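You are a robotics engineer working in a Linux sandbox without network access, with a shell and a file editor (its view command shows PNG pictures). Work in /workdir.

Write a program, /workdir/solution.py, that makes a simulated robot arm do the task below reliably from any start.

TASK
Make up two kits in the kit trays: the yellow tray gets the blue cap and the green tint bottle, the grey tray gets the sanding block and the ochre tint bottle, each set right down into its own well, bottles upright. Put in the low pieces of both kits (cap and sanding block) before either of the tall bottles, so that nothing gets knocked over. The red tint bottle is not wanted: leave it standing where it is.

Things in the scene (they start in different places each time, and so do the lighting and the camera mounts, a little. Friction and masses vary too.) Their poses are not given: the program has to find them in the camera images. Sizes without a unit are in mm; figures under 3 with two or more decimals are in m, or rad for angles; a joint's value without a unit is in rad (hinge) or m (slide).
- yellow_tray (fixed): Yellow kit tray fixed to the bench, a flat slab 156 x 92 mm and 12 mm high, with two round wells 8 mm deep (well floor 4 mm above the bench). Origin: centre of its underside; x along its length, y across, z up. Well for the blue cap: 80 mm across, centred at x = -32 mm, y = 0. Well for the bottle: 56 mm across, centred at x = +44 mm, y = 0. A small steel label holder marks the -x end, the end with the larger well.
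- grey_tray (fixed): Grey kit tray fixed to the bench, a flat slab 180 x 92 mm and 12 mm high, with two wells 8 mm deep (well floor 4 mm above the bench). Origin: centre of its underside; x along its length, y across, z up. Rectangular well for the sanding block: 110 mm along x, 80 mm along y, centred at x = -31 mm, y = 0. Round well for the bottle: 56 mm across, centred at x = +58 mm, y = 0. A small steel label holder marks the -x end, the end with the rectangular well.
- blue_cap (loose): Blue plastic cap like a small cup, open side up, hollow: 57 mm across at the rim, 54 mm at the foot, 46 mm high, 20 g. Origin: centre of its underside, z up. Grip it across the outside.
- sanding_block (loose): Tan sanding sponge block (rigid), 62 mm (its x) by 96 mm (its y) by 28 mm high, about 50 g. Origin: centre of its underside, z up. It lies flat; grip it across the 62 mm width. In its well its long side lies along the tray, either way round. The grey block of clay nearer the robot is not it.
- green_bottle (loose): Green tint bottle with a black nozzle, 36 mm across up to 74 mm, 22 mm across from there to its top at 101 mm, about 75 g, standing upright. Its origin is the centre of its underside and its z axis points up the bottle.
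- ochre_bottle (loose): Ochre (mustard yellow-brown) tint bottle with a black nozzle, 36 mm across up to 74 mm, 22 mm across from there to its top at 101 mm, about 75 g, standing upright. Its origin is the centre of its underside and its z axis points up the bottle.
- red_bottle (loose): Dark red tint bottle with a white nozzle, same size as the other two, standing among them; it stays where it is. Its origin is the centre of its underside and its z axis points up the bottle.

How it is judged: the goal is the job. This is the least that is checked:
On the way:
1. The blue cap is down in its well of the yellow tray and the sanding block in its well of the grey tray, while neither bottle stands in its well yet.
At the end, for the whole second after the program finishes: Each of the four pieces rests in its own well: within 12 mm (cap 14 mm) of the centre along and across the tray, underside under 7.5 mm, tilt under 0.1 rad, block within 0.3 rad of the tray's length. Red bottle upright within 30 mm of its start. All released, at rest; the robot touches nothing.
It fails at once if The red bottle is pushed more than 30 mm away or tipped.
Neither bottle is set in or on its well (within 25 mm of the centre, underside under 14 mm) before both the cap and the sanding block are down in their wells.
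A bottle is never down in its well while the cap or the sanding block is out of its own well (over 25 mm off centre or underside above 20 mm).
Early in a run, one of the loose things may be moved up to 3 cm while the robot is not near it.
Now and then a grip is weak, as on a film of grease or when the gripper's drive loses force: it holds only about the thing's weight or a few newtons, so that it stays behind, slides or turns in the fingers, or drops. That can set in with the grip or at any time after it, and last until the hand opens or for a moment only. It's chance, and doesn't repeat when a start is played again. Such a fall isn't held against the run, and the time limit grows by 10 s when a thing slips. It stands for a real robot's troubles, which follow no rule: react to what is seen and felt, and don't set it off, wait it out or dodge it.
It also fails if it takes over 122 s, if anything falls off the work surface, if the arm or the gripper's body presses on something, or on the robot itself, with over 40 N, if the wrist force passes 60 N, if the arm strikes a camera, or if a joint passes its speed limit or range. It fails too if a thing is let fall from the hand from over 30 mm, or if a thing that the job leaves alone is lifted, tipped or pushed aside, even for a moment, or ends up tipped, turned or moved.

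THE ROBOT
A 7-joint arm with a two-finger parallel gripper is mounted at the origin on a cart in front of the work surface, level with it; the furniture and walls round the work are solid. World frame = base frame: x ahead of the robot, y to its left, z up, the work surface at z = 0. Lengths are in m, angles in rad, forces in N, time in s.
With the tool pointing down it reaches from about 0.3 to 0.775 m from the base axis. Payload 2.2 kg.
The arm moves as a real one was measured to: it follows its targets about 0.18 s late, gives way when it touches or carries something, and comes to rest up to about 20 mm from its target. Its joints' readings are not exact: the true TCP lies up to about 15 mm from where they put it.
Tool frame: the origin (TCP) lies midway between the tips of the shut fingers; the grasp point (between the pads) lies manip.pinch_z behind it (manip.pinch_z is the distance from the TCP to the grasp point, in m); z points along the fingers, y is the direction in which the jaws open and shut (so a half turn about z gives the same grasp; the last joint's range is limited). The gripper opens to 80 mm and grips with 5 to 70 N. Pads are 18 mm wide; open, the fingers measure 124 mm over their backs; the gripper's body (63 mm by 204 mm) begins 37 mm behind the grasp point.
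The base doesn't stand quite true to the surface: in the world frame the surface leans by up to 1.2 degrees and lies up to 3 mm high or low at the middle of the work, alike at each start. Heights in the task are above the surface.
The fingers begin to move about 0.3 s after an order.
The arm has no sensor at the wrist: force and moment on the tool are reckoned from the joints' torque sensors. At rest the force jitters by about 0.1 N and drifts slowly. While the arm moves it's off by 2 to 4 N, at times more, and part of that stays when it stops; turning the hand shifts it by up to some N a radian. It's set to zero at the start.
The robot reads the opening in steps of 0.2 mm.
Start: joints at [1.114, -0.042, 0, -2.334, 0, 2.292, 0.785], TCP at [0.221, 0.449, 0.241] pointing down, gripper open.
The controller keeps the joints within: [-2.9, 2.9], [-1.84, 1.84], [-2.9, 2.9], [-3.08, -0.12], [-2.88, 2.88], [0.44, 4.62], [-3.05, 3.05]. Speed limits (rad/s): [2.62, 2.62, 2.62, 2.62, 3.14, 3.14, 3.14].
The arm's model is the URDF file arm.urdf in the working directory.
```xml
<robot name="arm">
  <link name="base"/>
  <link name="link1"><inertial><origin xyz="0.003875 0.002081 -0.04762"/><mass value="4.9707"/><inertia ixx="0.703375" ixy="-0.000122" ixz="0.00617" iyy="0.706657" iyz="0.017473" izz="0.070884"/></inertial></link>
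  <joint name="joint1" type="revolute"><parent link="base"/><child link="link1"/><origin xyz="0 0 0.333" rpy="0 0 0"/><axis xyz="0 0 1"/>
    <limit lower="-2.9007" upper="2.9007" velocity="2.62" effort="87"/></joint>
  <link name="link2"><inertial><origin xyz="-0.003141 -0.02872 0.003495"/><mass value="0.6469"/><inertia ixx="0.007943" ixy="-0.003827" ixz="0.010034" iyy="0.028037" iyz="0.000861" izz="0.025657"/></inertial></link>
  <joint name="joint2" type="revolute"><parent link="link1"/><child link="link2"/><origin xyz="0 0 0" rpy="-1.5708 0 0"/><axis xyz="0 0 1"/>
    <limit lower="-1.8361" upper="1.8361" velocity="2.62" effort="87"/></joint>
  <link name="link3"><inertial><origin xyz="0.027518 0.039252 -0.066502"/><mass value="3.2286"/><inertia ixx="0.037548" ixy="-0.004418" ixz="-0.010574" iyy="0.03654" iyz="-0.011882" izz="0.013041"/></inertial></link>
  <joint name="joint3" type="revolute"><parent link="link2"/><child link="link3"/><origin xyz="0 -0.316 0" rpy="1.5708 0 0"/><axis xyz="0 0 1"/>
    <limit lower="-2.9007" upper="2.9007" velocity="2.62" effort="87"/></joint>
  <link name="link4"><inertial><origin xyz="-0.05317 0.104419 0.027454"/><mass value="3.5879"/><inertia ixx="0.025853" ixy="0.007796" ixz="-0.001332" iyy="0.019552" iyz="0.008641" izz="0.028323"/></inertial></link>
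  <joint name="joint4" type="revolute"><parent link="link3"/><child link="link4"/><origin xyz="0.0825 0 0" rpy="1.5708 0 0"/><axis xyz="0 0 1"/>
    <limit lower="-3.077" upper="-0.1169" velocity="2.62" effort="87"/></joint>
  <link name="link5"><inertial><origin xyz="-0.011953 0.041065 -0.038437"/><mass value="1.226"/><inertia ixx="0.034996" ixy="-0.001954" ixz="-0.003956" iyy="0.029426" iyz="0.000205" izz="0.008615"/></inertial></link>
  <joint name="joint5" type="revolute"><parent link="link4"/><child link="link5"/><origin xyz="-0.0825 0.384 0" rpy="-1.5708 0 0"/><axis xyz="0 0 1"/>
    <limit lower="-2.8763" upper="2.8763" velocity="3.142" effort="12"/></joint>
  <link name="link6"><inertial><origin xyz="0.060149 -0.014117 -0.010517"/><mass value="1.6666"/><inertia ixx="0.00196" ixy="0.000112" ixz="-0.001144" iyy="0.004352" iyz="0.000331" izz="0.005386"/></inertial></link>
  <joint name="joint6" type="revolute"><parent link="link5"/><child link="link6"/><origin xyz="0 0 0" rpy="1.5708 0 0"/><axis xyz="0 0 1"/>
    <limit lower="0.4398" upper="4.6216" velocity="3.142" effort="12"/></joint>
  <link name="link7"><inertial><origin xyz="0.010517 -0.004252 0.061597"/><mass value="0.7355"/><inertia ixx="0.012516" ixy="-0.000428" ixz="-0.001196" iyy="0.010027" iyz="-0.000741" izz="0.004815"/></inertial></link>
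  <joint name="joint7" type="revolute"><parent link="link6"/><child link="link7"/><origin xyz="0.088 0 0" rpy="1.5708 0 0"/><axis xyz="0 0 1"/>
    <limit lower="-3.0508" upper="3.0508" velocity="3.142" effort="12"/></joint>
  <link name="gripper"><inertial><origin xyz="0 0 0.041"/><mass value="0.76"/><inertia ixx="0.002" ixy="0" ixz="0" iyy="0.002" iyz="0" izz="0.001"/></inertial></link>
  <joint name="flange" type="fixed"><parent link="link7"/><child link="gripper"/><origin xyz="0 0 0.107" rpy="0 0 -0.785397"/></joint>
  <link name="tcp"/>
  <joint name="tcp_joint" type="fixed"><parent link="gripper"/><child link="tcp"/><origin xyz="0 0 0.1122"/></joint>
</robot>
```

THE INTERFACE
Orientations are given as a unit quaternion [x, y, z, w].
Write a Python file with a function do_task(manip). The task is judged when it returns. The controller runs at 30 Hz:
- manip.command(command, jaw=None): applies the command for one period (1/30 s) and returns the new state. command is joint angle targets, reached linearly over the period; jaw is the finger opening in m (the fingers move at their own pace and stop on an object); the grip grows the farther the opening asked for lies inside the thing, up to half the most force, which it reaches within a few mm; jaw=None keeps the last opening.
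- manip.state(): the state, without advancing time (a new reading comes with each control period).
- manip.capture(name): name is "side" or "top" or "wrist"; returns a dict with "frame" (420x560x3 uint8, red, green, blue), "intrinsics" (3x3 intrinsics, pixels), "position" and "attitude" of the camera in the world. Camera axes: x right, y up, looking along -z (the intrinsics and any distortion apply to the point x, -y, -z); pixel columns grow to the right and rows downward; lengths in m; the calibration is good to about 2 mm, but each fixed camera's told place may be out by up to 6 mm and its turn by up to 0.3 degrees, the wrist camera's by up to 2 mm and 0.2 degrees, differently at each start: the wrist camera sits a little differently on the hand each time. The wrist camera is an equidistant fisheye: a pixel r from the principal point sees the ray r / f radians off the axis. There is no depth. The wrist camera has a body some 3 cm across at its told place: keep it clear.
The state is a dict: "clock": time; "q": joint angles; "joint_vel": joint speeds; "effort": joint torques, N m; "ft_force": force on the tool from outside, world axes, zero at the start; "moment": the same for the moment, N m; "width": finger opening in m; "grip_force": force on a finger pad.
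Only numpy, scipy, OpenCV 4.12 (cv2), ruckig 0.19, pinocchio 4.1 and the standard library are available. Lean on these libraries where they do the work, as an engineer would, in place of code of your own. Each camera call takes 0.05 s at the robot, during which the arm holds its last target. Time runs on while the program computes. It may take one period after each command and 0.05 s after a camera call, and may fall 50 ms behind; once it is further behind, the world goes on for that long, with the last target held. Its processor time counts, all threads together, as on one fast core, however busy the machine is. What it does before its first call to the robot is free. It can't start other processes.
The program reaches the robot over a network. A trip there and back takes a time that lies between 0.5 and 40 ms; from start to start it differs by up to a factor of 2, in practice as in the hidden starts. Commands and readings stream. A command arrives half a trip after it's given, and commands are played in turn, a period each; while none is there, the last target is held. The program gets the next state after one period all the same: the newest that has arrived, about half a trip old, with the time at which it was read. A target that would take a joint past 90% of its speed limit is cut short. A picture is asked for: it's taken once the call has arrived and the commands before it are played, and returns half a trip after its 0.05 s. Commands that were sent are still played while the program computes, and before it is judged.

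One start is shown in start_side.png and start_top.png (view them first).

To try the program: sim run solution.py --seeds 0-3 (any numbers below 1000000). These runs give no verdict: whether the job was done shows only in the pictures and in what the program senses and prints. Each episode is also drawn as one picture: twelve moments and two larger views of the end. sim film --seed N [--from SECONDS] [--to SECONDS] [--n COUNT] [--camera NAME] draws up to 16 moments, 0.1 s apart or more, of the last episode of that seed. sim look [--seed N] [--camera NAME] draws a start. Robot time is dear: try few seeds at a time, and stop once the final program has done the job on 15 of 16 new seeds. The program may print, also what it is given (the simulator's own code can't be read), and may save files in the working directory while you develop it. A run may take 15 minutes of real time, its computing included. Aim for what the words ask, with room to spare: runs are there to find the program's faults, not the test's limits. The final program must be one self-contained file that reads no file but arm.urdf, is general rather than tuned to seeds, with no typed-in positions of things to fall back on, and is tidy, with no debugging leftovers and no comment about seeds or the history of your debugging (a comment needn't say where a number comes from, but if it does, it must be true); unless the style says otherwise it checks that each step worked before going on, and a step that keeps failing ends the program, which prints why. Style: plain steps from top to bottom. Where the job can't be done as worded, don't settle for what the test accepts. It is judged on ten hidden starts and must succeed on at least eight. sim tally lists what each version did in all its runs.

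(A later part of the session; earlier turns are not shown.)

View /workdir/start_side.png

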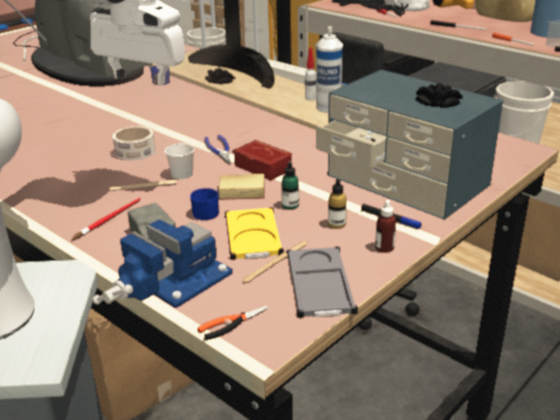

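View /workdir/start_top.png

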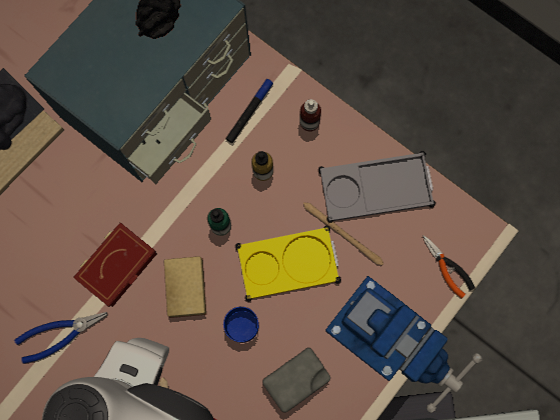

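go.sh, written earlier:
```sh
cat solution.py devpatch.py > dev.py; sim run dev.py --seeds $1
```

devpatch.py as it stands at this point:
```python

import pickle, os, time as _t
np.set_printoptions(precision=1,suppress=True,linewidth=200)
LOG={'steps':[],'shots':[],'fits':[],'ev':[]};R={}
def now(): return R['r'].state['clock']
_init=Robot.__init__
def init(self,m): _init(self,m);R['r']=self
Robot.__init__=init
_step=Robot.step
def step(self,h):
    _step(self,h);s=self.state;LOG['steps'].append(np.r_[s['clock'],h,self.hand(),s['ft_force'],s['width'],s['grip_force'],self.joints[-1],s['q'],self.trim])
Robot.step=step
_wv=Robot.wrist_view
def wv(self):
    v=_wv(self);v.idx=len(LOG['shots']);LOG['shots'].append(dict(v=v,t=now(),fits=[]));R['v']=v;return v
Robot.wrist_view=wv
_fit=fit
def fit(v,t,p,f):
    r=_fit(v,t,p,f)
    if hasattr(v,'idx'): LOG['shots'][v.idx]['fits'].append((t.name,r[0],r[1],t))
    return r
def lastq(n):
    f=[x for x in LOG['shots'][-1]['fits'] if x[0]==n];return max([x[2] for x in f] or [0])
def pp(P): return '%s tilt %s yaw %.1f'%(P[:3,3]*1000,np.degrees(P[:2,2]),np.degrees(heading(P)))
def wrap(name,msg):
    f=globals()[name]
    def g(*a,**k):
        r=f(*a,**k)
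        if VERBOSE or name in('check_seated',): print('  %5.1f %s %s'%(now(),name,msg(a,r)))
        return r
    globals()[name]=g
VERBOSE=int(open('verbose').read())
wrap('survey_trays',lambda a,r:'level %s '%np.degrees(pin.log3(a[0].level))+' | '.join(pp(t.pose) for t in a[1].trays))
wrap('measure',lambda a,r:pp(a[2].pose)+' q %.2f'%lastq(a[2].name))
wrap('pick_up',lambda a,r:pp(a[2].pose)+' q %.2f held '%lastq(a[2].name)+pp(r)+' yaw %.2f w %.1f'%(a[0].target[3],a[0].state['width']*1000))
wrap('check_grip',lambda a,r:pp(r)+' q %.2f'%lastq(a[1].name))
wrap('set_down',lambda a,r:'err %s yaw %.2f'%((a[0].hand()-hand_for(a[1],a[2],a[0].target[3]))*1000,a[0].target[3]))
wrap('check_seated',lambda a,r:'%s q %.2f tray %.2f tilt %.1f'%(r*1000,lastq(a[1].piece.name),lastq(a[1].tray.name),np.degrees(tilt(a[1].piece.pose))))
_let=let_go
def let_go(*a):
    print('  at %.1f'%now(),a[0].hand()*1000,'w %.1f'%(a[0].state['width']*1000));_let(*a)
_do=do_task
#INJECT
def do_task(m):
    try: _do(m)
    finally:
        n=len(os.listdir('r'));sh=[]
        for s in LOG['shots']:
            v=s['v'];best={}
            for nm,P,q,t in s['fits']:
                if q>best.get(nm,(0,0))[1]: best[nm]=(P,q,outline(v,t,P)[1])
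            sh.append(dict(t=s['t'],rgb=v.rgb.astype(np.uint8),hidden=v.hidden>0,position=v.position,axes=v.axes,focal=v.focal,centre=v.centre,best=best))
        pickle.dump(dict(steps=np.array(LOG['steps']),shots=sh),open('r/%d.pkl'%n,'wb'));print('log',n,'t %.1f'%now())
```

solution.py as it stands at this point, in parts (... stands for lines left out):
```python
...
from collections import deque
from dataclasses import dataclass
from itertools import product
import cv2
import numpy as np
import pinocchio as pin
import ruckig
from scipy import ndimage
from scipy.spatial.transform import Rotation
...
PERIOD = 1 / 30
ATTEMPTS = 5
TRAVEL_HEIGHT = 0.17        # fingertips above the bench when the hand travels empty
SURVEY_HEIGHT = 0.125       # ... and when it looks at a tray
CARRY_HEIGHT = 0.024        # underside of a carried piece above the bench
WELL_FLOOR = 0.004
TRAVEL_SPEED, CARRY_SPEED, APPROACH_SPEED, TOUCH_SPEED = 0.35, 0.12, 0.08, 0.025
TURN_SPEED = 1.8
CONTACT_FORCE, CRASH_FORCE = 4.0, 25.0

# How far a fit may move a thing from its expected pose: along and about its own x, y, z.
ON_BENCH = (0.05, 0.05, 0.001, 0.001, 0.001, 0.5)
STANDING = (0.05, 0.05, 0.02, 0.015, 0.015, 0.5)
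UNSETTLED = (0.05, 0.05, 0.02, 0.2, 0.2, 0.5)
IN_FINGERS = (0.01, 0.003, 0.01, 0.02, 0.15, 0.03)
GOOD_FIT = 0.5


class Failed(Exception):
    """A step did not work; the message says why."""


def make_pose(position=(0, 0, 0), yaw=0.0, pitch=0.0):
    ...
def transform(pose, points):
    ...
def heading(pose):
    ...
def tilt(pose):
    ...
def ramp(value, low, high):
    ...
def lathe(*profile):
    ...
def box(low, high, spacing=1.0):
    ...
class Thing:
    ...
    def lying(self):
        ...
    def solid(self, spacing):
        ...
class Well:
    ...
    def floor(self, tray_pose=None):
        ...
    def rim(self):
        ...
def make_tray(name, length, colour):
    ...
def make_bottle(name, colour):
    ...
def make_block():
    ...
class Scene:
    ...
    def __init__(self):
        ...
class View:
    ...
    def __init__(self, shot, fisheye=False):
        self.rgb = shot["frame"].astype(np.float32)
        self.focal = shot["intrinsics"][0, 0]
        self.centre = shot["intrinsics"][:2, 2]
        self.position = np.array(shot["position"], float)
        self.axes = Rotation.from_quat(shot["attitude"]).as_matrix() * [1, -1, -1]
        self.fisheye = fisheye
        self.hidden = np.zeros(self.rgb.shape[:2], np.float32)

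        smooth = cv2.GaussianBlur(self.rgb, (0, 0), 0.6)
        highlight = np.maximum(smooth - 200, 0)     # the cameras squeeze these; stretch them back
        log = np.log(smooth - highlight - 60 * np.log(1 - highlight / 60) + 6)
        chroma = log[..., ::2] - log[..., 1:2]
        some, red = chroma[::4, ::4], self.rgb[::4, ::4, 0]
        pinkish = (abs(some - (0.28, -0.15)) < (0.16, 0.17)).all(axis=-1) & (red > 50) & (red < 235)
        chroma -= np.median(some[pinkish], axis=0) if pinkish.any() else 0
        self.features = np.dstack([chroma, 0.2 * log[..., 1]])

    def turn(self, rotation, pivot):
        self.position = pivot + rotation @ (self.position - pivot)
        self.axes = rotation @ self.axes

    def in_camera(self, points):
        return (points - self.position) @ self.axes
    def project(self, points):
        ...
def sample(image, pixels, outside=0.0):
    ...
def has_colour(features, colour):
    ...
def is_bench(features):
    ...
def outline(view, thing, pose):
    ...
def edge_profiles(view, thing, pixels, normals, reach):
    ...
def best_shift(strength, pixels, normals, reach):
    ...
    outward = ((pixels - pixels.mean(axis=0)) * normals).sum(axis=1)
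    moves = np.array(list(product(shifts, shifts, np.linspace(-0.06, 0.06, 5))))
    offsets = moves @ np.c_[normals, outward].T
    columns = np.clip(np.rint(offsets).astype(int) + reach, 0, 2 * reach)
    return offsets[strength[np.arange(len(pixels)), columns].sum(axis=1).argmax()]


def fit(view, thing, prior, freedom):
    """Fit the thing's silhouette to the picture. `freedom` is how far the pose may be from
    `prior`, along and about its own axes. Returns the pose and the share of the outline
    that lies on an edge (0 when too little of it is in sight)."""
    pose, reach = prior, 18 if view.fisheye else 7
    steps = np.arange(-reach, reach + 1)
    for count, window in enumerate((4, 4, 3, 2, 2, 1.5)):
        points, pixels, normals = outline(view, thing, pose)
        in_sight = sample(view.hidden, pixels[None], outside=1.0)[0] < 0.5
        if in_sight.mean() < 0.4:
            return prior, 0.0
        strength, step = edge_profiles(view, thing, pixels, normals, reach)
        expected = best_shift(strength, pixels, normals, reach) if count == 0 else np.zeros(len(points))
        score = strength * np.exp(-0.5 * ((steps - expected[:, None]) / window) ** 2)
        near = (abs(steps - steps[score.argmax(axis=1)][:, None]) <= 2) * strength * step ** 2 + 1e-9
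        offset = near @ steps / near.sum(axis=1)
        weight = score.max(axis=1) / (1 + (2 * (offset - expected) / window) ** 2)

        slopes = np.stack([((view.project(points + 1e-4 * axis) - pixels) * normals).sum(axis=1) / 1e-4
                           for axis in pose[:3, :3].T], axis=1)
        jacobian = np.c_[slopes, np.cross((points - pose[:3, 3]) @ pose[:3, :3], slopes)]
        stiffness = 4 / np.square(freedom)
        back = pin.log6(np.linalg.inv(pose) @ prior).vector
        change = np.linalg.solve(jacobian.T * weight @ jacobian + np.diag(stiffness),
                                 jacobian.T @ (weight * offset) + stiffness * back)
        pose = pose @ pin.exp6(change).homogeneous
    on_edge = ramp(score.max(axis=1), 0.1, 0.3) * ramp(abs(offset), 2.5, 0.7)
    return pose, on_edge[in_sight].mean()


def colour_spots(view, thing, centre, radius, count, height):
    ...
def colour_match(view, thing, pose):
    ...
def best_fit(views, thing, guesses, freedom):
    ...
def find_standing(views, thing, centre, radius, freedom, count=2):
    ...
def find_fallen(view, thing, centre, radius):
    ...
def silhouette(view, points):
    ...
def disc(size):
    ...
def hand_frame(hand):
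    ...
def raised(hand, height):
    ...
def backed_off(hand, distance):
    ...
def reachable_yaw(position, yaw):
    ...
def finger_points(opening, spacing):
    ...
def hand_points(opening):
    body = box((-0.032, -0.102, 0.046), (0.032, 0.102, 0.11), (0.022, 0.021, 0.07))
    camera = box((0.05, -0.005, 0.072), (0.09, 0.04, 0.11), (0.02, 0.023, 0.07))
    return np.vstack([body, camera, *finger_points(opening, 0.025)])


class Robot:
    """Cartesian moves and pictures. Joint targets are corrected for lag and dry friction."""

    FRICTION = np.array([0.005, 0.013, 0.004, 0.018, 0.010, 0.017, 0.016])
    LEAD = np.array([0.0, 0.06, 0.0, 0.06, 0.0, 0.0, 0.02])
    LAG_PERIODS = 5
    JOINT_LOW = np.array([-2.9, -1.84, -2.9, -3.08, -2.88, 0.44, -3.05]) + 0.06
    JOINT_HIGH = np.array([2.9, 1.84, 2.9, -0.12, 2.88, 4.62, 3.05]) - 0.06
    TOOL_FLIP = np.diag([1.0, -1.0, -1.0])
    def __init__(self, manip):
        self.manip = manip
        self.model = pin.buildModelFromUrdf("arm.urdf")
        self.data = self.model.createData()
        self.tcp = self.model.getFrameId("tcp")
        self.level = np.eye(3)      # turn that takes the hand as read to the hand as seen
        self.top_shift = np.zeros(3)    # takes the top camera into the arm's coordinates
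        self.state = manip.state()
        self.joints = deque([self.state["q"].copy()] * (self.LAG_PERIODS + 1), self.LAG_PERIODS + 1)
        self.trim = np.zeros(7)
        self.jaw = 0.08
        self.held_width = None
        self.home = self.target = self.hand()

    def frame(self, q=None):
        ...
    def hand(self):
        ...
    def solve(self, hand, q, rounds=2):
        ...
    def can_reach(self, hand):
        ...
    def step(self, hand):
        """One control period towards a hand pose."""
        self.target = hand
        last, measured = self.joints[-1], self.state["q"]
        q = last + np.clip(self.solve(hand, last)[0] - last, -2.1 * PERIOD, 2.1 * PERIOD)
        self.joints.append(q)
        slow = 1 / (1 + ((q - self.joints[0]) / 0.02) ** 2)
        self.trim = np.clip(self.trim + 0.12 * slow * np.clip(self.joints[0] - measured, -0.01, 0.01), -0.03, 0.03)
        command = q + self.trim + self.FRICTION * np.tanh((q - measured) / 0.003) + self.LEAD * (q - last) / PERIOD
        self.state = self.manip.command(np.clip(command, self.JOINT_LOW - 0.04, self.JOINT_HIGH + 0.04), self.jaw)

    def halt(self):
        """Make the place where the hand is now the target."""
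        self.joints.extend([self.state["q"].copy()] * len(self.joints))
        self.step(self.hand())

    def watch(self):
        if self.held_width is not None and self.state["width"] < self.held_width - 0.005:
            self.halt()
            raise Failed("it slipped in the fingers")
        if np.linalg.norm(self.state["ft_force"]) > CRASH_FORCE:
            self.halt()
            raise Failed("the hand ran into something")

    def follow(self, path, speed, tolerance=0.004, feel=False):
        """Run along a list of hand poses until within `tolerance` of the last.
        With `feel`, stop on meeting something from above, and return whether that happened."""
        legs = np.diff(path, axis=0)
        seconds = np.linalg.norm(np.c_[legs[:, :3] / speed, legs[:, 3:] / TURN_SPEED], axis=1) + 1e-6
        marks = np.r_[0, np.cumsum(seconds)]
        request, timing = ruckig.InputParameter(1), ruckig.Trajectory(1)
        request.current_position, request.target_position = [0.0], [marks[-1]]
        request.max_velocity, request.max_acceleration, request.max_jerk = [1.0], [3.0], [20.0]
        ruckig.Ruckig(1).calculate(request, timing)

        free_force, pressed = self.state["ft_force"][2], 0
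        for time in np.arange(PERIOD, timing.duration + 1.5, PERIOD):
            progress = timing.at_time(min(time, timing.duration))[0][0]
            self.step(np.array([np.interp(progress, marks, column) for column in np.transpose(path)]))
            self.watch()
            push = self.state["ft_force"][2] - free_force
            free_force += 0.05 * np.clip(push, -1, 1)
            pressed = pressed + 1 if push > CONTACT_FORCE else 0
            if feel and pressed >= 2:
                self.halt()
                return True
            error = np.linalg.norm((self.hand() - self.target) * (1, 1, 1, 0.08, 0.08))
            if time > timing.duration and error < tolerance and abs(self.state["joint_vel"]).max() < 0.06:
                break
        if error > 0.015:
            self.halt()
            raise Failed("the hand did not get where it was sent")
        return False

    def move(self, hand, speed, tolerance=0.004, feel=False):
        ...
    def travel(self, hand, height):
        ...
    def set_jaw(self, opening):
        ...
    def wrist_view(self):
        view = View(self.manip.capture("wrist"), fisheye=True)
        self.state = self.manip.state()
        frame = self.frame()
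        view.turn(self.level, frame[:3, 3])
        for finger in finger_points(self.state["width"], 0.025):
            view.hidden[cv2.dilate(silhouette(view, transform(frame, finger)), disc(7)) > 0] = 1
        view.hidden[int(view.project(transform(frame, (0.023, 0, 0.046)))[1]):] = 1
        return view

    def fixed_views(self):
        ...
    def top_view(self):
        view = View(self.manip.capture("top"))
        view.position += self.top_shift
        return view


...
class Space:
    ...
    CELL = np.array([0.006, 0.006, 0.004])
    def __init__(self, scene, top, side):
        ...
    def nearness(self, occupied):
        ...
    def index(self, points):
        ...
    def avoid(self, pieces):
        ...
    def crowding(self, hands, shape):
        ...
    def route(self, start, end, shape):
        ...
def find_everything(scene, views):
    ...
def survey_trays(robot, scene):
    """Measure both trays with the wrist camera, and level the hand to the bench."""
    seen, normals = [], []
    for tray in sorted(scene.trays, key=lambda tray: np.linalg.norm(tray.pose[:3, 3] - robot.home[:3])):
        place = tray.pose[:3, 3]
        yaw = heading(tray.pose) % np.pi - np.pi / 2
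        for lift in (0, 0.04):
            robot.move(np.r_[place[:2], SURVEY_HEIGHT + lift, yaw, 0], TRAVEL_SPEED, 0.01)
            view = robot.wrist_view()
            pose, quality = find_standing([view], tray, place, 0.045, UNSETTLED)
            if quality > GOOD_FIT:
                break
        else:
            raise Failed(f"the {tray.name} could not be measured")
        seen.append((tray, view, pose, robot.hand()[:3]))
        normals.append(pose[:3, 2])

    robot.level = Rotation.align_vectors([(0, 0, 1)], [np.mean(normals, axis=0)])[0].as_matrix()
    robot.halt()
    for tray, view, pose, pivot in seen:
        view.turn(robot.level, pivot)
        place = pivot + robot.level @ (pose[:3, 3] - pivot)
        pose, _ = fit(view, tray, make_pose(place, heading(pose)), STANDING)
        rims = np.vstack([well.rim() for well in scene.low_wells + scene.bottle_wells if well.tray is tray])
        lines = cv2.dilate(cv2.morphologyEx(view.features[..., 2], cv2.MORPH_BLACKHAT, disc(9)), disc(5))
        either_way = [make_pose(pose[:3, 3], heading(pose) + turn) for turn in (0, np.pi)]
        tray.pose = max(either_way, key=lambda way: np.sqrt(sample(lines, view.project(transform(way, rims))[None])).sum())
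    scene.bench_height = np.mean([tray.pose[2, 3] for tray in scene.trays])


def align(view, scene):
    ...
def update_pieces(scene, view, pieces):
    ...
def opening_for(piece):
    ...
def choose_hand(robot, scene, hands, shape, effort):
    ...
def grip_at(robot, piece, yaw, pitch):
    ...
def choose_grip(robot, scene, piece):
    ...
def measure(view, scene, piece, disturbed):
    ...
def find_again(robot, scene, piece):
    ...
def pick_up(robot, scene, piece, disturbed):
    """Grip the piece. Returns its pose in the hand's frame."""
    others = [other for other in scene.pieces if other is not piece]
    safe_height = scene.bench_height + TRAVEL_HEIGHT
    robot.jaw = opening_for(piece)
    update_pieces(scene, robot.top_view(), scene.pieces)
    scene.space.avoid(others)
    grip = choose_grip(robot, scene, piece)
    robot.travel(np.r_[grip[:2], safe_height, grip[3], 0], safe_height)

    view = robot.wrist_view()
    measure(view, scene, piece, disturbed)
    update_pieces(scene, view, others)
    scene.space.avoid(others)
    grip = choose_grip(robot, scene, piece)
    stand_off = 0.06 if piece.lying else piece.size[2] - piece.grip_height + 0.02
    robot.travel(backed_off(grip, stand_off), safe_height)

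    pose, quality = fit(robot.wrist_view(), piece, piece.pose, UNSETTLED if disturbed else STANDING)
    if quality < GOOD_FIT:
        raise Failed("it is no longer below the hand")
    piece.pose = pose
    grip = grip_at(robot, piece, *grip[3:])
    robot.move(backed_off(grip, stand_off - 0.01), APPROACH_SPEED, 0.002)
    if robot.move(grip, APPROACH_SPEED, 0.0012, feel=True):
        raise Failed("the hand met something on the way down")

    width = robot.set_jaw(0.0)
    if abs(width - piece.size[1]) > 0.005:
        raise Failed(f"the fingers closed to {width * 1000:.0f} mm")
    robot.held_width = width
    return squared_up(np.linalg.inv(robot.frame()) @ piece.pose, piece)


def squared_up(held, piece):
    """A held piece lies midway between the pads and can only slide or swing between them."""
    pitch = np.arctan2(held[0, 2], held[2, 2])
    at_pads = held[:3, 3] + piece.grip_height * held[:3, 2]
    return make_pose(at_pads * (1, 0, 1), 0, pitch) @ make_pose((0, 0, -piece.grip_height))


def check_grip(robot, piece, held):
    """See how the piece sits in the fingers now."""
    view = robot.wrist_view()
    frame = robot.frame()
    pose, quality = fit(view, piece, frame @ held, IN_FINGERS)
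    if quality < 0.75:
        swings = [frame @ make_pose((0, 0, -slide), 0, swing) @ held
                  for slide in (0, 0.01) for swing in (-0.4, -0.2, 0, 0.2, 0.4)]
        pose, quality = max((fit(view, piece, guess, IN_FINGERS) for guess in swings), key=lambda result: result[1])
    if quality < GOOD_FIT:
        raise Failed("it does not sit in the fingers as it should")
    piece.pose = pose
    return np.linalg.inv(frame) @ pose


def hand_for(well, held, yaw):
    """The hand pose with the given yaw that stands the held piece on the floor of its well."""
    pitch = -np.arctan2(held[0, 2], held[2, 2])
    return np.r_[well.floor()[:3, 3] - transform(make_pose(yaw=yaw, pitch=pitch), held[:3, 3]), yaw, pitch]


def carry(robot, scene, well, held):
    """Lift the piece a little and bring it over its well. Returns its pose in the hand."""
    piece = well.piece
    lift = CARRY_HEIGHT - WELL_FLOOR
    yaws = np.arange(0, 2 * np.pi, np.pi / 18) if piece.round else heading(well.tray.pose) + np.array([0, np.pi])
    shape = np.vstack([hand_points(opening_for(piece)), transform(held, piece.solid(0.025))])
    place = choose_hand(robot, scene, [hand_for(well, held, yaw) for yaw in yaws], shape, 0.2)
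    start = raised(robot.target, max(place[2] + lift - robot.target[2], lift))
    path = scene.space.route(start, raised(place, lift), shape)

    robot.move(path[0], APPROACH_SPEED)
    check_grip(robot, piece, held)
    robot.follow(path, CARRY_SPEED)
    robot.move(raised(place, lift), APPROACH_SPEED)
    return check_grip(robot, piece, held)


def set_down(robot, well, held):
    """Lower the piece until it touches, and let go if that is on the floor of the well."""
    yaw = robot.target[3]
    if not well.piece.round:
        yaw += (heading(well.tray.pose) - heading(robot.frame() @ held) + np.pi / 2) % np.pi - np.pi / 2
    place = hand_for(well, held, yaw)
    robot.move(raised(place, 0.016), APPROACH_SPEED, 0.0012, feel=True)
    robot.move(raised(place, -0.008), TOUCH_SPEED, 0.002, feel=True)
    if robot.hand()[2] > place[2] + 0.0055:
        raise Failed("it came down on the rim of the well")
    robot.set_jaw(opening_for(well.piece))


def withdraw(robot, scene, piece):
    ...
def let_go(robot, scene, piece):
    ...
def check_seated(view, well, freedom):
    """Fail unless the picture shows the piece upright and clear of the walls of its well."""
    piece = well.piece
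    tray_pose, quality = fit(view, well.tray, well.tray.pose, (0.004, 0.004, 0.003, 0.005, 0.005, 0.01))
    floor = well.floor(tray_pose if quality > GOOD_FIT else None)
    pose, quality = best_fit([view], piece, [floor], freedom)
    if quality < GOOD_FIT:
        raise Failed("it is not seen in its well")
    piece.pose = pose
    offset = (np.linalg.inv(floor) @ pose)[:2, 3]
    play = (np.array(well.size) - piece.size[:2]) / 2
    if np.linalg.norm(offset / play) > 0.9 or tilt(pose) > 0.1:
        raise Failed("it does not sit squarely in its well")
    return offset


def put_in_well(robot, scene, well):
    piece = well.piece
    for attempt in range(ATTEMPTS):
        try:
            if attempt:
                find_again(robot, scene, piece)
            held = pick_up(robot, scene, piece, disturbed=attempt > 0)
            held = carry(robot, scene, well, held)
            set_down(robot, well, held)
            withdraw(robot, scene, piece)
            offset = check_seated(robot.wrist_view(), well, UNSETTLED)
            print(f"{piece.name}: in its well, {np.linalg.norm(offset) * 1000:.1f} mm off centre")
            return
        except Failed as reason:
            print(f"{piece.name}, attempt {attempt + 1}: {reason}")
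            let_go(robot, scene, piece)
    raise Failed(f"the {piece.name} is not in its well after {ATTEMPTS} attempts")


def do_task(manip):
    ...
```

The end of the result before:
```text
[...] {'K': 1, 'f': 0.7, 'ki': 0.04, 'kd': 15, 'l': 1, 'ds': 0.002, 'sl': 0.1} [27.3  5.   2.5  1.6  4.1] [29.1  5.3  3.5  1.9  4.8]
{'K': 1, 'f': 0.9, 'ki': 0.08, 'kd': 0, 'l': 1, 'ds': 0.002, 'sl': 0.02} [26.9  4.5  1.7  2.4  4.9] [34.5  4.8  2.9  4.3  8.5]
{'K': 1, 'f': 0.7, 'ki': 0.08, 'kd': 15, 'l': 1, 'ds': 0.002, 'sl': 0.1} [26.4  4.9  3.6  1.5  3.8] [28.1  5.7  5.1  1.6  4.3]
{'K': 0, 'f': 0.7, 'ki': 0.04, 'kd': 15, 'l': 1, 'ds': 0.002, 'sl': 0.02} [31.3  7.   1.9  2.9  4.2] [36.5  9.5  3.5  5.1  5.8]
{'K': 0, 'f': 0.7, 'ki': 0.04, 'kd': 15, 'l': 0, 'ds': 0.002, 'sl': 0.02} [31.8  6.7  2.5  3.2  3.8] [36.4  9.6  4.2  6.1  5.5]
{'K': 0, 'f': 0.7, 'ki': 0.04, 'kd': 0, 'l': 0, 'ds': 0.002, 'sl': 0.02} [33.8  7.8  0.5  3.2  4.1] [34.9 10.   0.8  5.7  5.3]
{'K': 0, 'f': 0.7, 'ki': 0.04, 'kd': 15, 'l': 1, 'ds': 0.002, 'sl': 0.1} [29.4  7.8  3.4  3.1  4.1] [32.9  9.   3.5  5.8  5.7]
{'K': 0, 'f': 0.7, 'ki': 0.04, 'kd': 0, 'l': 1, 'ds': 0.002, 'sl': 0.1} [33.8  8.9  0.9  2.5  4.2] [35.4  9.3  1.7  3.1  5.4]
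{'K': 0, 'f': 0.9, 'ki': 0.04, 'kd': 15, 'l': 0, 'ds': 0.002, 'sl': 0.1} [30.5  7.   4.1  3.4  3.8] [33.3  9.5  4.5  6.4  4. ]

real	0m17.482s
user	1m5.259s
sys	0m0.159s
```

```bash
cd /workdir; cat > ed.py <<'E'
def edit(*pairs,f='/workdir/solution.py'):
    s=open(f).read()
    for a,b in pairs:
        assert s.count(a)==1,(s.count(a),a)
        s=s.replace(a,b)
    open(f,'w').write(s)
def between(a,b,f='/workdir/solution.py'):
    s=open(f).read();i=s.index(a);return s[i:s.index(b,i)]
E
python3 - <<'E'
from ed import *
edit((between('    """Cartesian moves and','    JOINT_LOW ='),'''    """Cartesian moves and pictures. The arm acts like a damped spring between its targets and
    its joints, so the targets are set ahead by what friction, sag and damping will take."""

    JOINT_SPRING, TOOL_SPRING = np.diag([40, 30, 50, 25, 35, 25, 10]), np.repeat([750, 15], 3)
    JOINT_DAMPER, TOOL_DAMPER = np.diag([4, 6, 5, 5, 3, 2, 1]), np.repeat([37, 2], 3)
    FRICTION = np.array([0.6, 1.5, 0.65, 1.25, 0.5, 0.4, 0.4])
    SAG = np.array([0, -3.0, 0, 2.2, 0, 0.44, 0])
    LAG_PERIODS = 5
'''),
('''        self.level = np''','''        self.flange = self.model.getFrameId("gripper")
        self.level = np'''),
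('''        self.trim = np.zeros(7)
''','''        self.trim, self.direction = np.zeros(7), np.zeros(7)
'''),
('''        self.home = self.target = self.hand()
''','''        self.home = self.target = self.hand()
        self.camera_to_hand = np.linalg.inv(View(manip.capture("wrist")).pose()) @ self.frame()
'''),
(between("        slow = 1 / (1","        self.state = self.manip.command"),'''        speed = (q - last) / PERIOD
        error = (self.joints[0] - measured) / (1 + ((q - self.joints[0]) / 0.02) ** 2)  # counts when slow
        self.trim = np.clip(self.trim + 0.06 * np.clip(error, -0.01, 0.01), -0.03, 0.03)
        self.direction = np.clip(self.direction + (q - last) / 0.002 + 15 * error, -1, 1)
        jacobian = pin.computeFrameJacobian(self.model, self.data, q, self.flange, pin.LOCAL_WORLD_ALIGNED)
        spring = self.JOINT_SPRING + jacobian.T * self.TOOL_SPRING @ jacobian
        damper = self.JOINT_DAMPER + jacobian.T * self.TOOL_DAMPER @ jacobian
        torque = self.FRICTION * self.direction + self.SAG + damper @ speed
        command = q + self.trim + np.linalg.solve(spring, torque) - 0.07 * speed
'''),
('''        self.step(self.hand())
''','''        self.trim[:] = self.direction[:] = 0
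        self.step(self.hand())
'''),
(between("    def watch(","    def follow"),'''    def watch(self):
        state, trouble = self.state, None
        if abs(state["ft_force"][2]) > CRASH_FORCE or np.linalg.norm(state["ft_force"]) > 2 * CRASH_FORCE:
            trouble = "the hand ran into something"
        elif self.held_width is not None and state["width"] < self.held_width - 0.005:
            trouble = "it slipped out of the grip"
        elif self.held_width is not None and state["grip_force"] < WEAK_GRIP:
            trouble = "the grip went weak"
        if trouble:
            self.halt()
            raise Failed(trouble)

'''),
("CONTACT_FORCE, CRASH_FORCE = 4.0, 25.0","CONTACT_FORCE, CRASH_FORCE, WEAK_GRIP = 3.5, 20.0, 10.0"),
(between("        self.state = self.manip.state()\n        frame","        return view\n\n    def fixed"),'''        view.turn(self.level, (view.pose() @ self.camera_to_hand)[:3, 3])
        view.hand = view.pose() @ self.camera_to_hand
        for finger in finger_points(self.state["width"], 0.025):
            view.hide(transform(view.hand, finger))
        view.hidden[int(view.project(transform(view.hand, (0.023, 0, 0.046)))[1]):] = 1     # the hand's body
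'''),
('''    def turn(self''','''    def pose(self):
        return pin.SE3(self.axes, self.position).homogeneous

    def hide(self, points):
        """Disregard the part of the picture that a convex body covers."""
        self.hidden[cv2.dilate(silhouette(self, points), disc(7)) > 0] = 1

    def turn(self'''),
("        self.fisheye = fisheye\n","        self.fisheye = fisheye\n        self.hand = None    # for the wrist camera: the hand's frame when the picture was taken\n"),
("seen.append((tray, view, pose, robot.hand()[:3]))","seen.append((tray, view, pose, view.hand[:3, 3]))"),
("def fit(view, thing, prior, freedom):","def fit(view, thing, prior, freedom, least_in_sight=0.4):"),
("in_sight.mean() < 0.4","in_sight.mean() < least_in_sight"),
("GOOD_FIT = 0.5","NEARLY_KNOWN = (0.004, 0.004, 0.002, 0.01, 0.01, 0.01)\nGOOD_FIT = 0.5"),
("(0.004, 0.004, 0.003, 0.005, 0.005, 0.01)","NEARLY_KNOWN"),
('''def check_grip(robot, piece, held):
    """See how the piece sits in the fingers now."""
    view = robot.wrist_view()
    frame = robot.frame()
''','''def check_grip(view, piece, held):
    """See how the piece sits in the fingers now."""
    frame = view.hand
'''),
(between("    start = raised(robot.target, max","def set_down"),'''    above = raised(robot.target, max(place[2] + lift - robot.target[2], lift))
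    path = scene.space.route(above + way_out(scene, piece), raised(place, lift), shape)

    robot.move(path[0], APPROACH_SPEED)
    check_grip(robot.wrist_view(), piece, held)
    robot.follow(path, CARRY_SPEED)
    if path[-1][2] > place[2] + lift + 0.001:
        robot.move(raised(place, lift), APPROACH_SPEED)


def aim(robot, scene, well, held):
    """See the piece and its tray in one picture. Returns the hand pose that seats the piece."""
    view = robot.wrist_view()
    held = check_grip(view, well.piece, held)
    for piece in scene.pieces:
        if np.linalg.norm(piece.pose[:2, 3] - well.tray.pose[:2, 3]) < 0.1:
            view.hide(transform(piece.pose, np.vstack(piece.parts)))
    pose, quality = fit(view, well.tray, well.tray.pose, NEARLY_KNOWN, least_in_sight=0.15)
    if quality > GOOD_FIT:
        well.tray.pose = make_pose(pose[:3, 3], heading(pose))
    yaw = robot.target[3]
    if not well.piece.round:
        yaw += (heading(well.tray.pose) - heading(well.piece.pose) + np.pi / 2) % np.pi - np.pi / 2
    return hand_for(well, held, yaw)


'''),
('''def carry(robot, scene, well, held):
    """Lift the piece a little and bring it over its well. Returns its pose in the hand."""''','''def way_out(scene, piece):
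    """A small step aside for the lift, so that the piece does not scrape up a neighbour."""
    steps = np.vstack([np.zeros(3), lathe((0.01, 0))[::3]])
    points = transform(piece.pose, piece.solid(0.015)) + steps[:, None]
    costs = scene.space.cost[scene.space.index(points)].sum(axis=1)
    return np.r_[steps[np.argmin(costs + 50 * np.linalg.norm(steps, axis=1))], 0, 0]


def carry(robot, scene, well, held):
    """Lift the piece a little and bring it over its well."""'''),
(between("def set_down","    robot.move(raised(place, 0.016)"),'''def set_down(robot, well, place):
    """Lower the piece until it touches, and let go if that is on the floor of the well."""
'''),
('''    robot.move(raised(place, -0.008), TOUCH_SPEED, 0.002, feel=True)
''','''    robot.held_width = None     # from here on, a slip only drops the piece into its well
    robot.move(raised(place, -0.008), TOUCH_SPEED, 0.002, feel=True)
'''),
('''            held = carry(robot, scene, well, held)
            set_down(robot, well, held)
''','''            carry(robot, scene, well, held)
            set_down(robot, well, aim(robot, scene, well, held))
'''),
("    robot.move(backed_off(grip, stand_off - 0.01), APPROACH_SPEED, 0.002)","    robot.move(backed_off(grip, stand_off - 0.008), APPROACH_SPEED, 0.0025)"),
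("APPROACH_SPEED, 0.0012, feel=True):","APPROACH_SPEED, 0.0015, feel=True):"),
("APPROACH_SPEED, 0.0012, feel=True)\n","APPROACH_SPEED, 0.0015, feel=True)\n"),
("robot.move(hand, TRAVEL_SPEED / 2, 0.002)".replace('robot','self'),"self.move(hand, TRAVEL_SPEED / 2)"),
)
edit(("def fit(v,t,p,f):\n    r=_fit(v,t,p,f)","def fit(v,t,p,f,**k):\n    r=_fit(v,t,p,f,**k)"),
(between("wrap('set_down'","wrap('check_seated'",'devpatch.py'),"wrap('aim',lambda a,r:pp(a[2].tray.pose)+' q %.2f'%lastq(a[2].tray.name))\nwrap('set_down',lambda a,r:'err %s yaw %.2f'%((a[0].hand()-a[2])*1000,a[0].target[3]))\n"),f='devpatch.py')
E
sh go.sh 0-0; python3 show.py 1
```

View /workdir/m.png

View /workdir/m2.png

```text
seed 0: ran (80.28 s, 1.68 s of it while the program computed)
  peaks (forces smoothed over 0.04 s; joint_speed as a share of its limit): {'wrist_N': 8.71, 'joint_speed': 0.59}
  printed:
        4.7 survey_trays level [0.3 3.8 0. ] [438.7 217.4   2. ] tilt [0. 0.] yaw 93.8 | [553.5  48.3   4.5] tilt [0. 0.] yaw 83.8
        9.2 measure [422.6 411.7   3.5] tilt [ 0.  -0.1] yaw 10.3 q 0.98
       14.8 pick_up [427.5 412.1   3.4] tilt [0.3 0. ] yaw 10.7 q 0.97 held [ -0.6   0.  -14.1] tilt [-0.4  0. ] yaw -0.0 yaw 3.33 w 61.7
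       15.8 check_grip [ -1.3  -1.8 -13.8] tilt [-1.9 -0.1] yaw 0.0 q 0.98
       21.0 check_grip [ -0.7  -1.7 -14.9] tilt [-3.5  0. ] yaw -0.2 q 0.94
       21.0 aim [558.1  47.8   1.8] tilt [0. 0.] yaw 83.8 q 1.00
       24.0 set_down err [ 0.4 -0.1  3.1  2.2  1.1] yaw 1.47
       26.1 check_seated [-5.1  1.9] q 0.99 tray 0.78 tilt 4.6
    sanding block: in its well, 5.5 mm off centre
       28.4 measure [321.6 309.4   0.8] tilt [ 0.8 -0.4] yaw -0.9 q 0.99
       34.3 pick_up [325.9 309.3  -0.3] tilt [ 1.5 -0.5] yaw -4.9 q 0.99 held [  0.6   0.  -18.3] tilt [-0.5  0. ] yaw -0.0 yaw 1.57 w 55.4
       35.3 check_grip [-17.1  -0.1 -42.2] tilt [25.1 -0.1] yaw -0.0 q 0.59
       37.6 check_grip [  2.4  -0.6 -20.5] tilt [-14.9  -0.1] yaw 0.1 q 0.81
       37.6 aim [443.  218.5   2.3] tilt [0. 0.] yaw 93.6 q 1.00
       41.2 set_down err [-0.5 -0.1  1.5  1.2  2.5] yaw 1.22
       44.1 check_seated [-2.3  2.7] q 1.00 tray 0.95 tilt 1.9
    blue cap: in its well, 3.6 mm off centre
       46.5 measure [521.2 328.8   4.7] tilt [-0.  -0.5] yaw -0.5 q 0.98
       53.1 pick_up [520.3 329.9   4.7] tilt [ 0.9 -1.2] yaw 5.2 q 0.97 held [ -1.3   0.  -64.4] tilt [0.6 0. ] yaw -0.0 yaw 4.19 w 35.0
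       54.0 check_grip [ -1.8  -3.3 -63.4] tilt [-0.5  1.2] yaw -0.1 q 0.96
       56.9 check_grip [ -1.9  -3.3 -63.6] tilt [-0.5  1.2] yaw -0.1 q 0.90
       56.9 aim [556.   53.7   2.8] tilt [0. 0.] yaw 83.8 q 0.87
       59.4 set_down err [ 0.   0.5  1.9 -1.6  1.2] yaw 3.84
       60.8 check_seated [-0.5  1.8] q 0.97 tray 0.83 tilt 1.2
    ochre bottle: in its well, 1.9 mm off centre
       63.3 measure [596.8 236.8   6.7] tilt [1.2 0.4] yaw -2.2 q 0.99
       71.5 pick_up [596.1 240.    4.7] tilt [ 1.3 -0.5] yaw -4.6 q 1.00 held [ -0.7   0.  -64.2] tilt [0.2 0. ] yaw -0.0 yaw -1.75 w 35.0
       72.5 check_grip [ -1.3  -3.2 -62.8] tilt [-0.5  1. ] yaw -0.0 q 0.99
       74.7 check_grip [ -1.3  -3.2 -62.9] tilt [-0.6  1.1] yaw -0.0 q 0.98
       74.7 aim [439.5 219.8   2.5] tilt [0. 0.] yaw 93.6 q 0.96
       77.6 set_down err [ 0.7 -0.5  0.5 -0.1 -0.1] yaw -1.40
       78.9 check_seated [-0.5  0.9] q 0.99 tray 0.96 tilt 2.1
    green bottle: in its well, 1.0 mm off centre
    Both kits are made up.
    log 1 t 78.9
seed 0 drawn, picture: /workdir/pics/film_9_0.png
1 run
```

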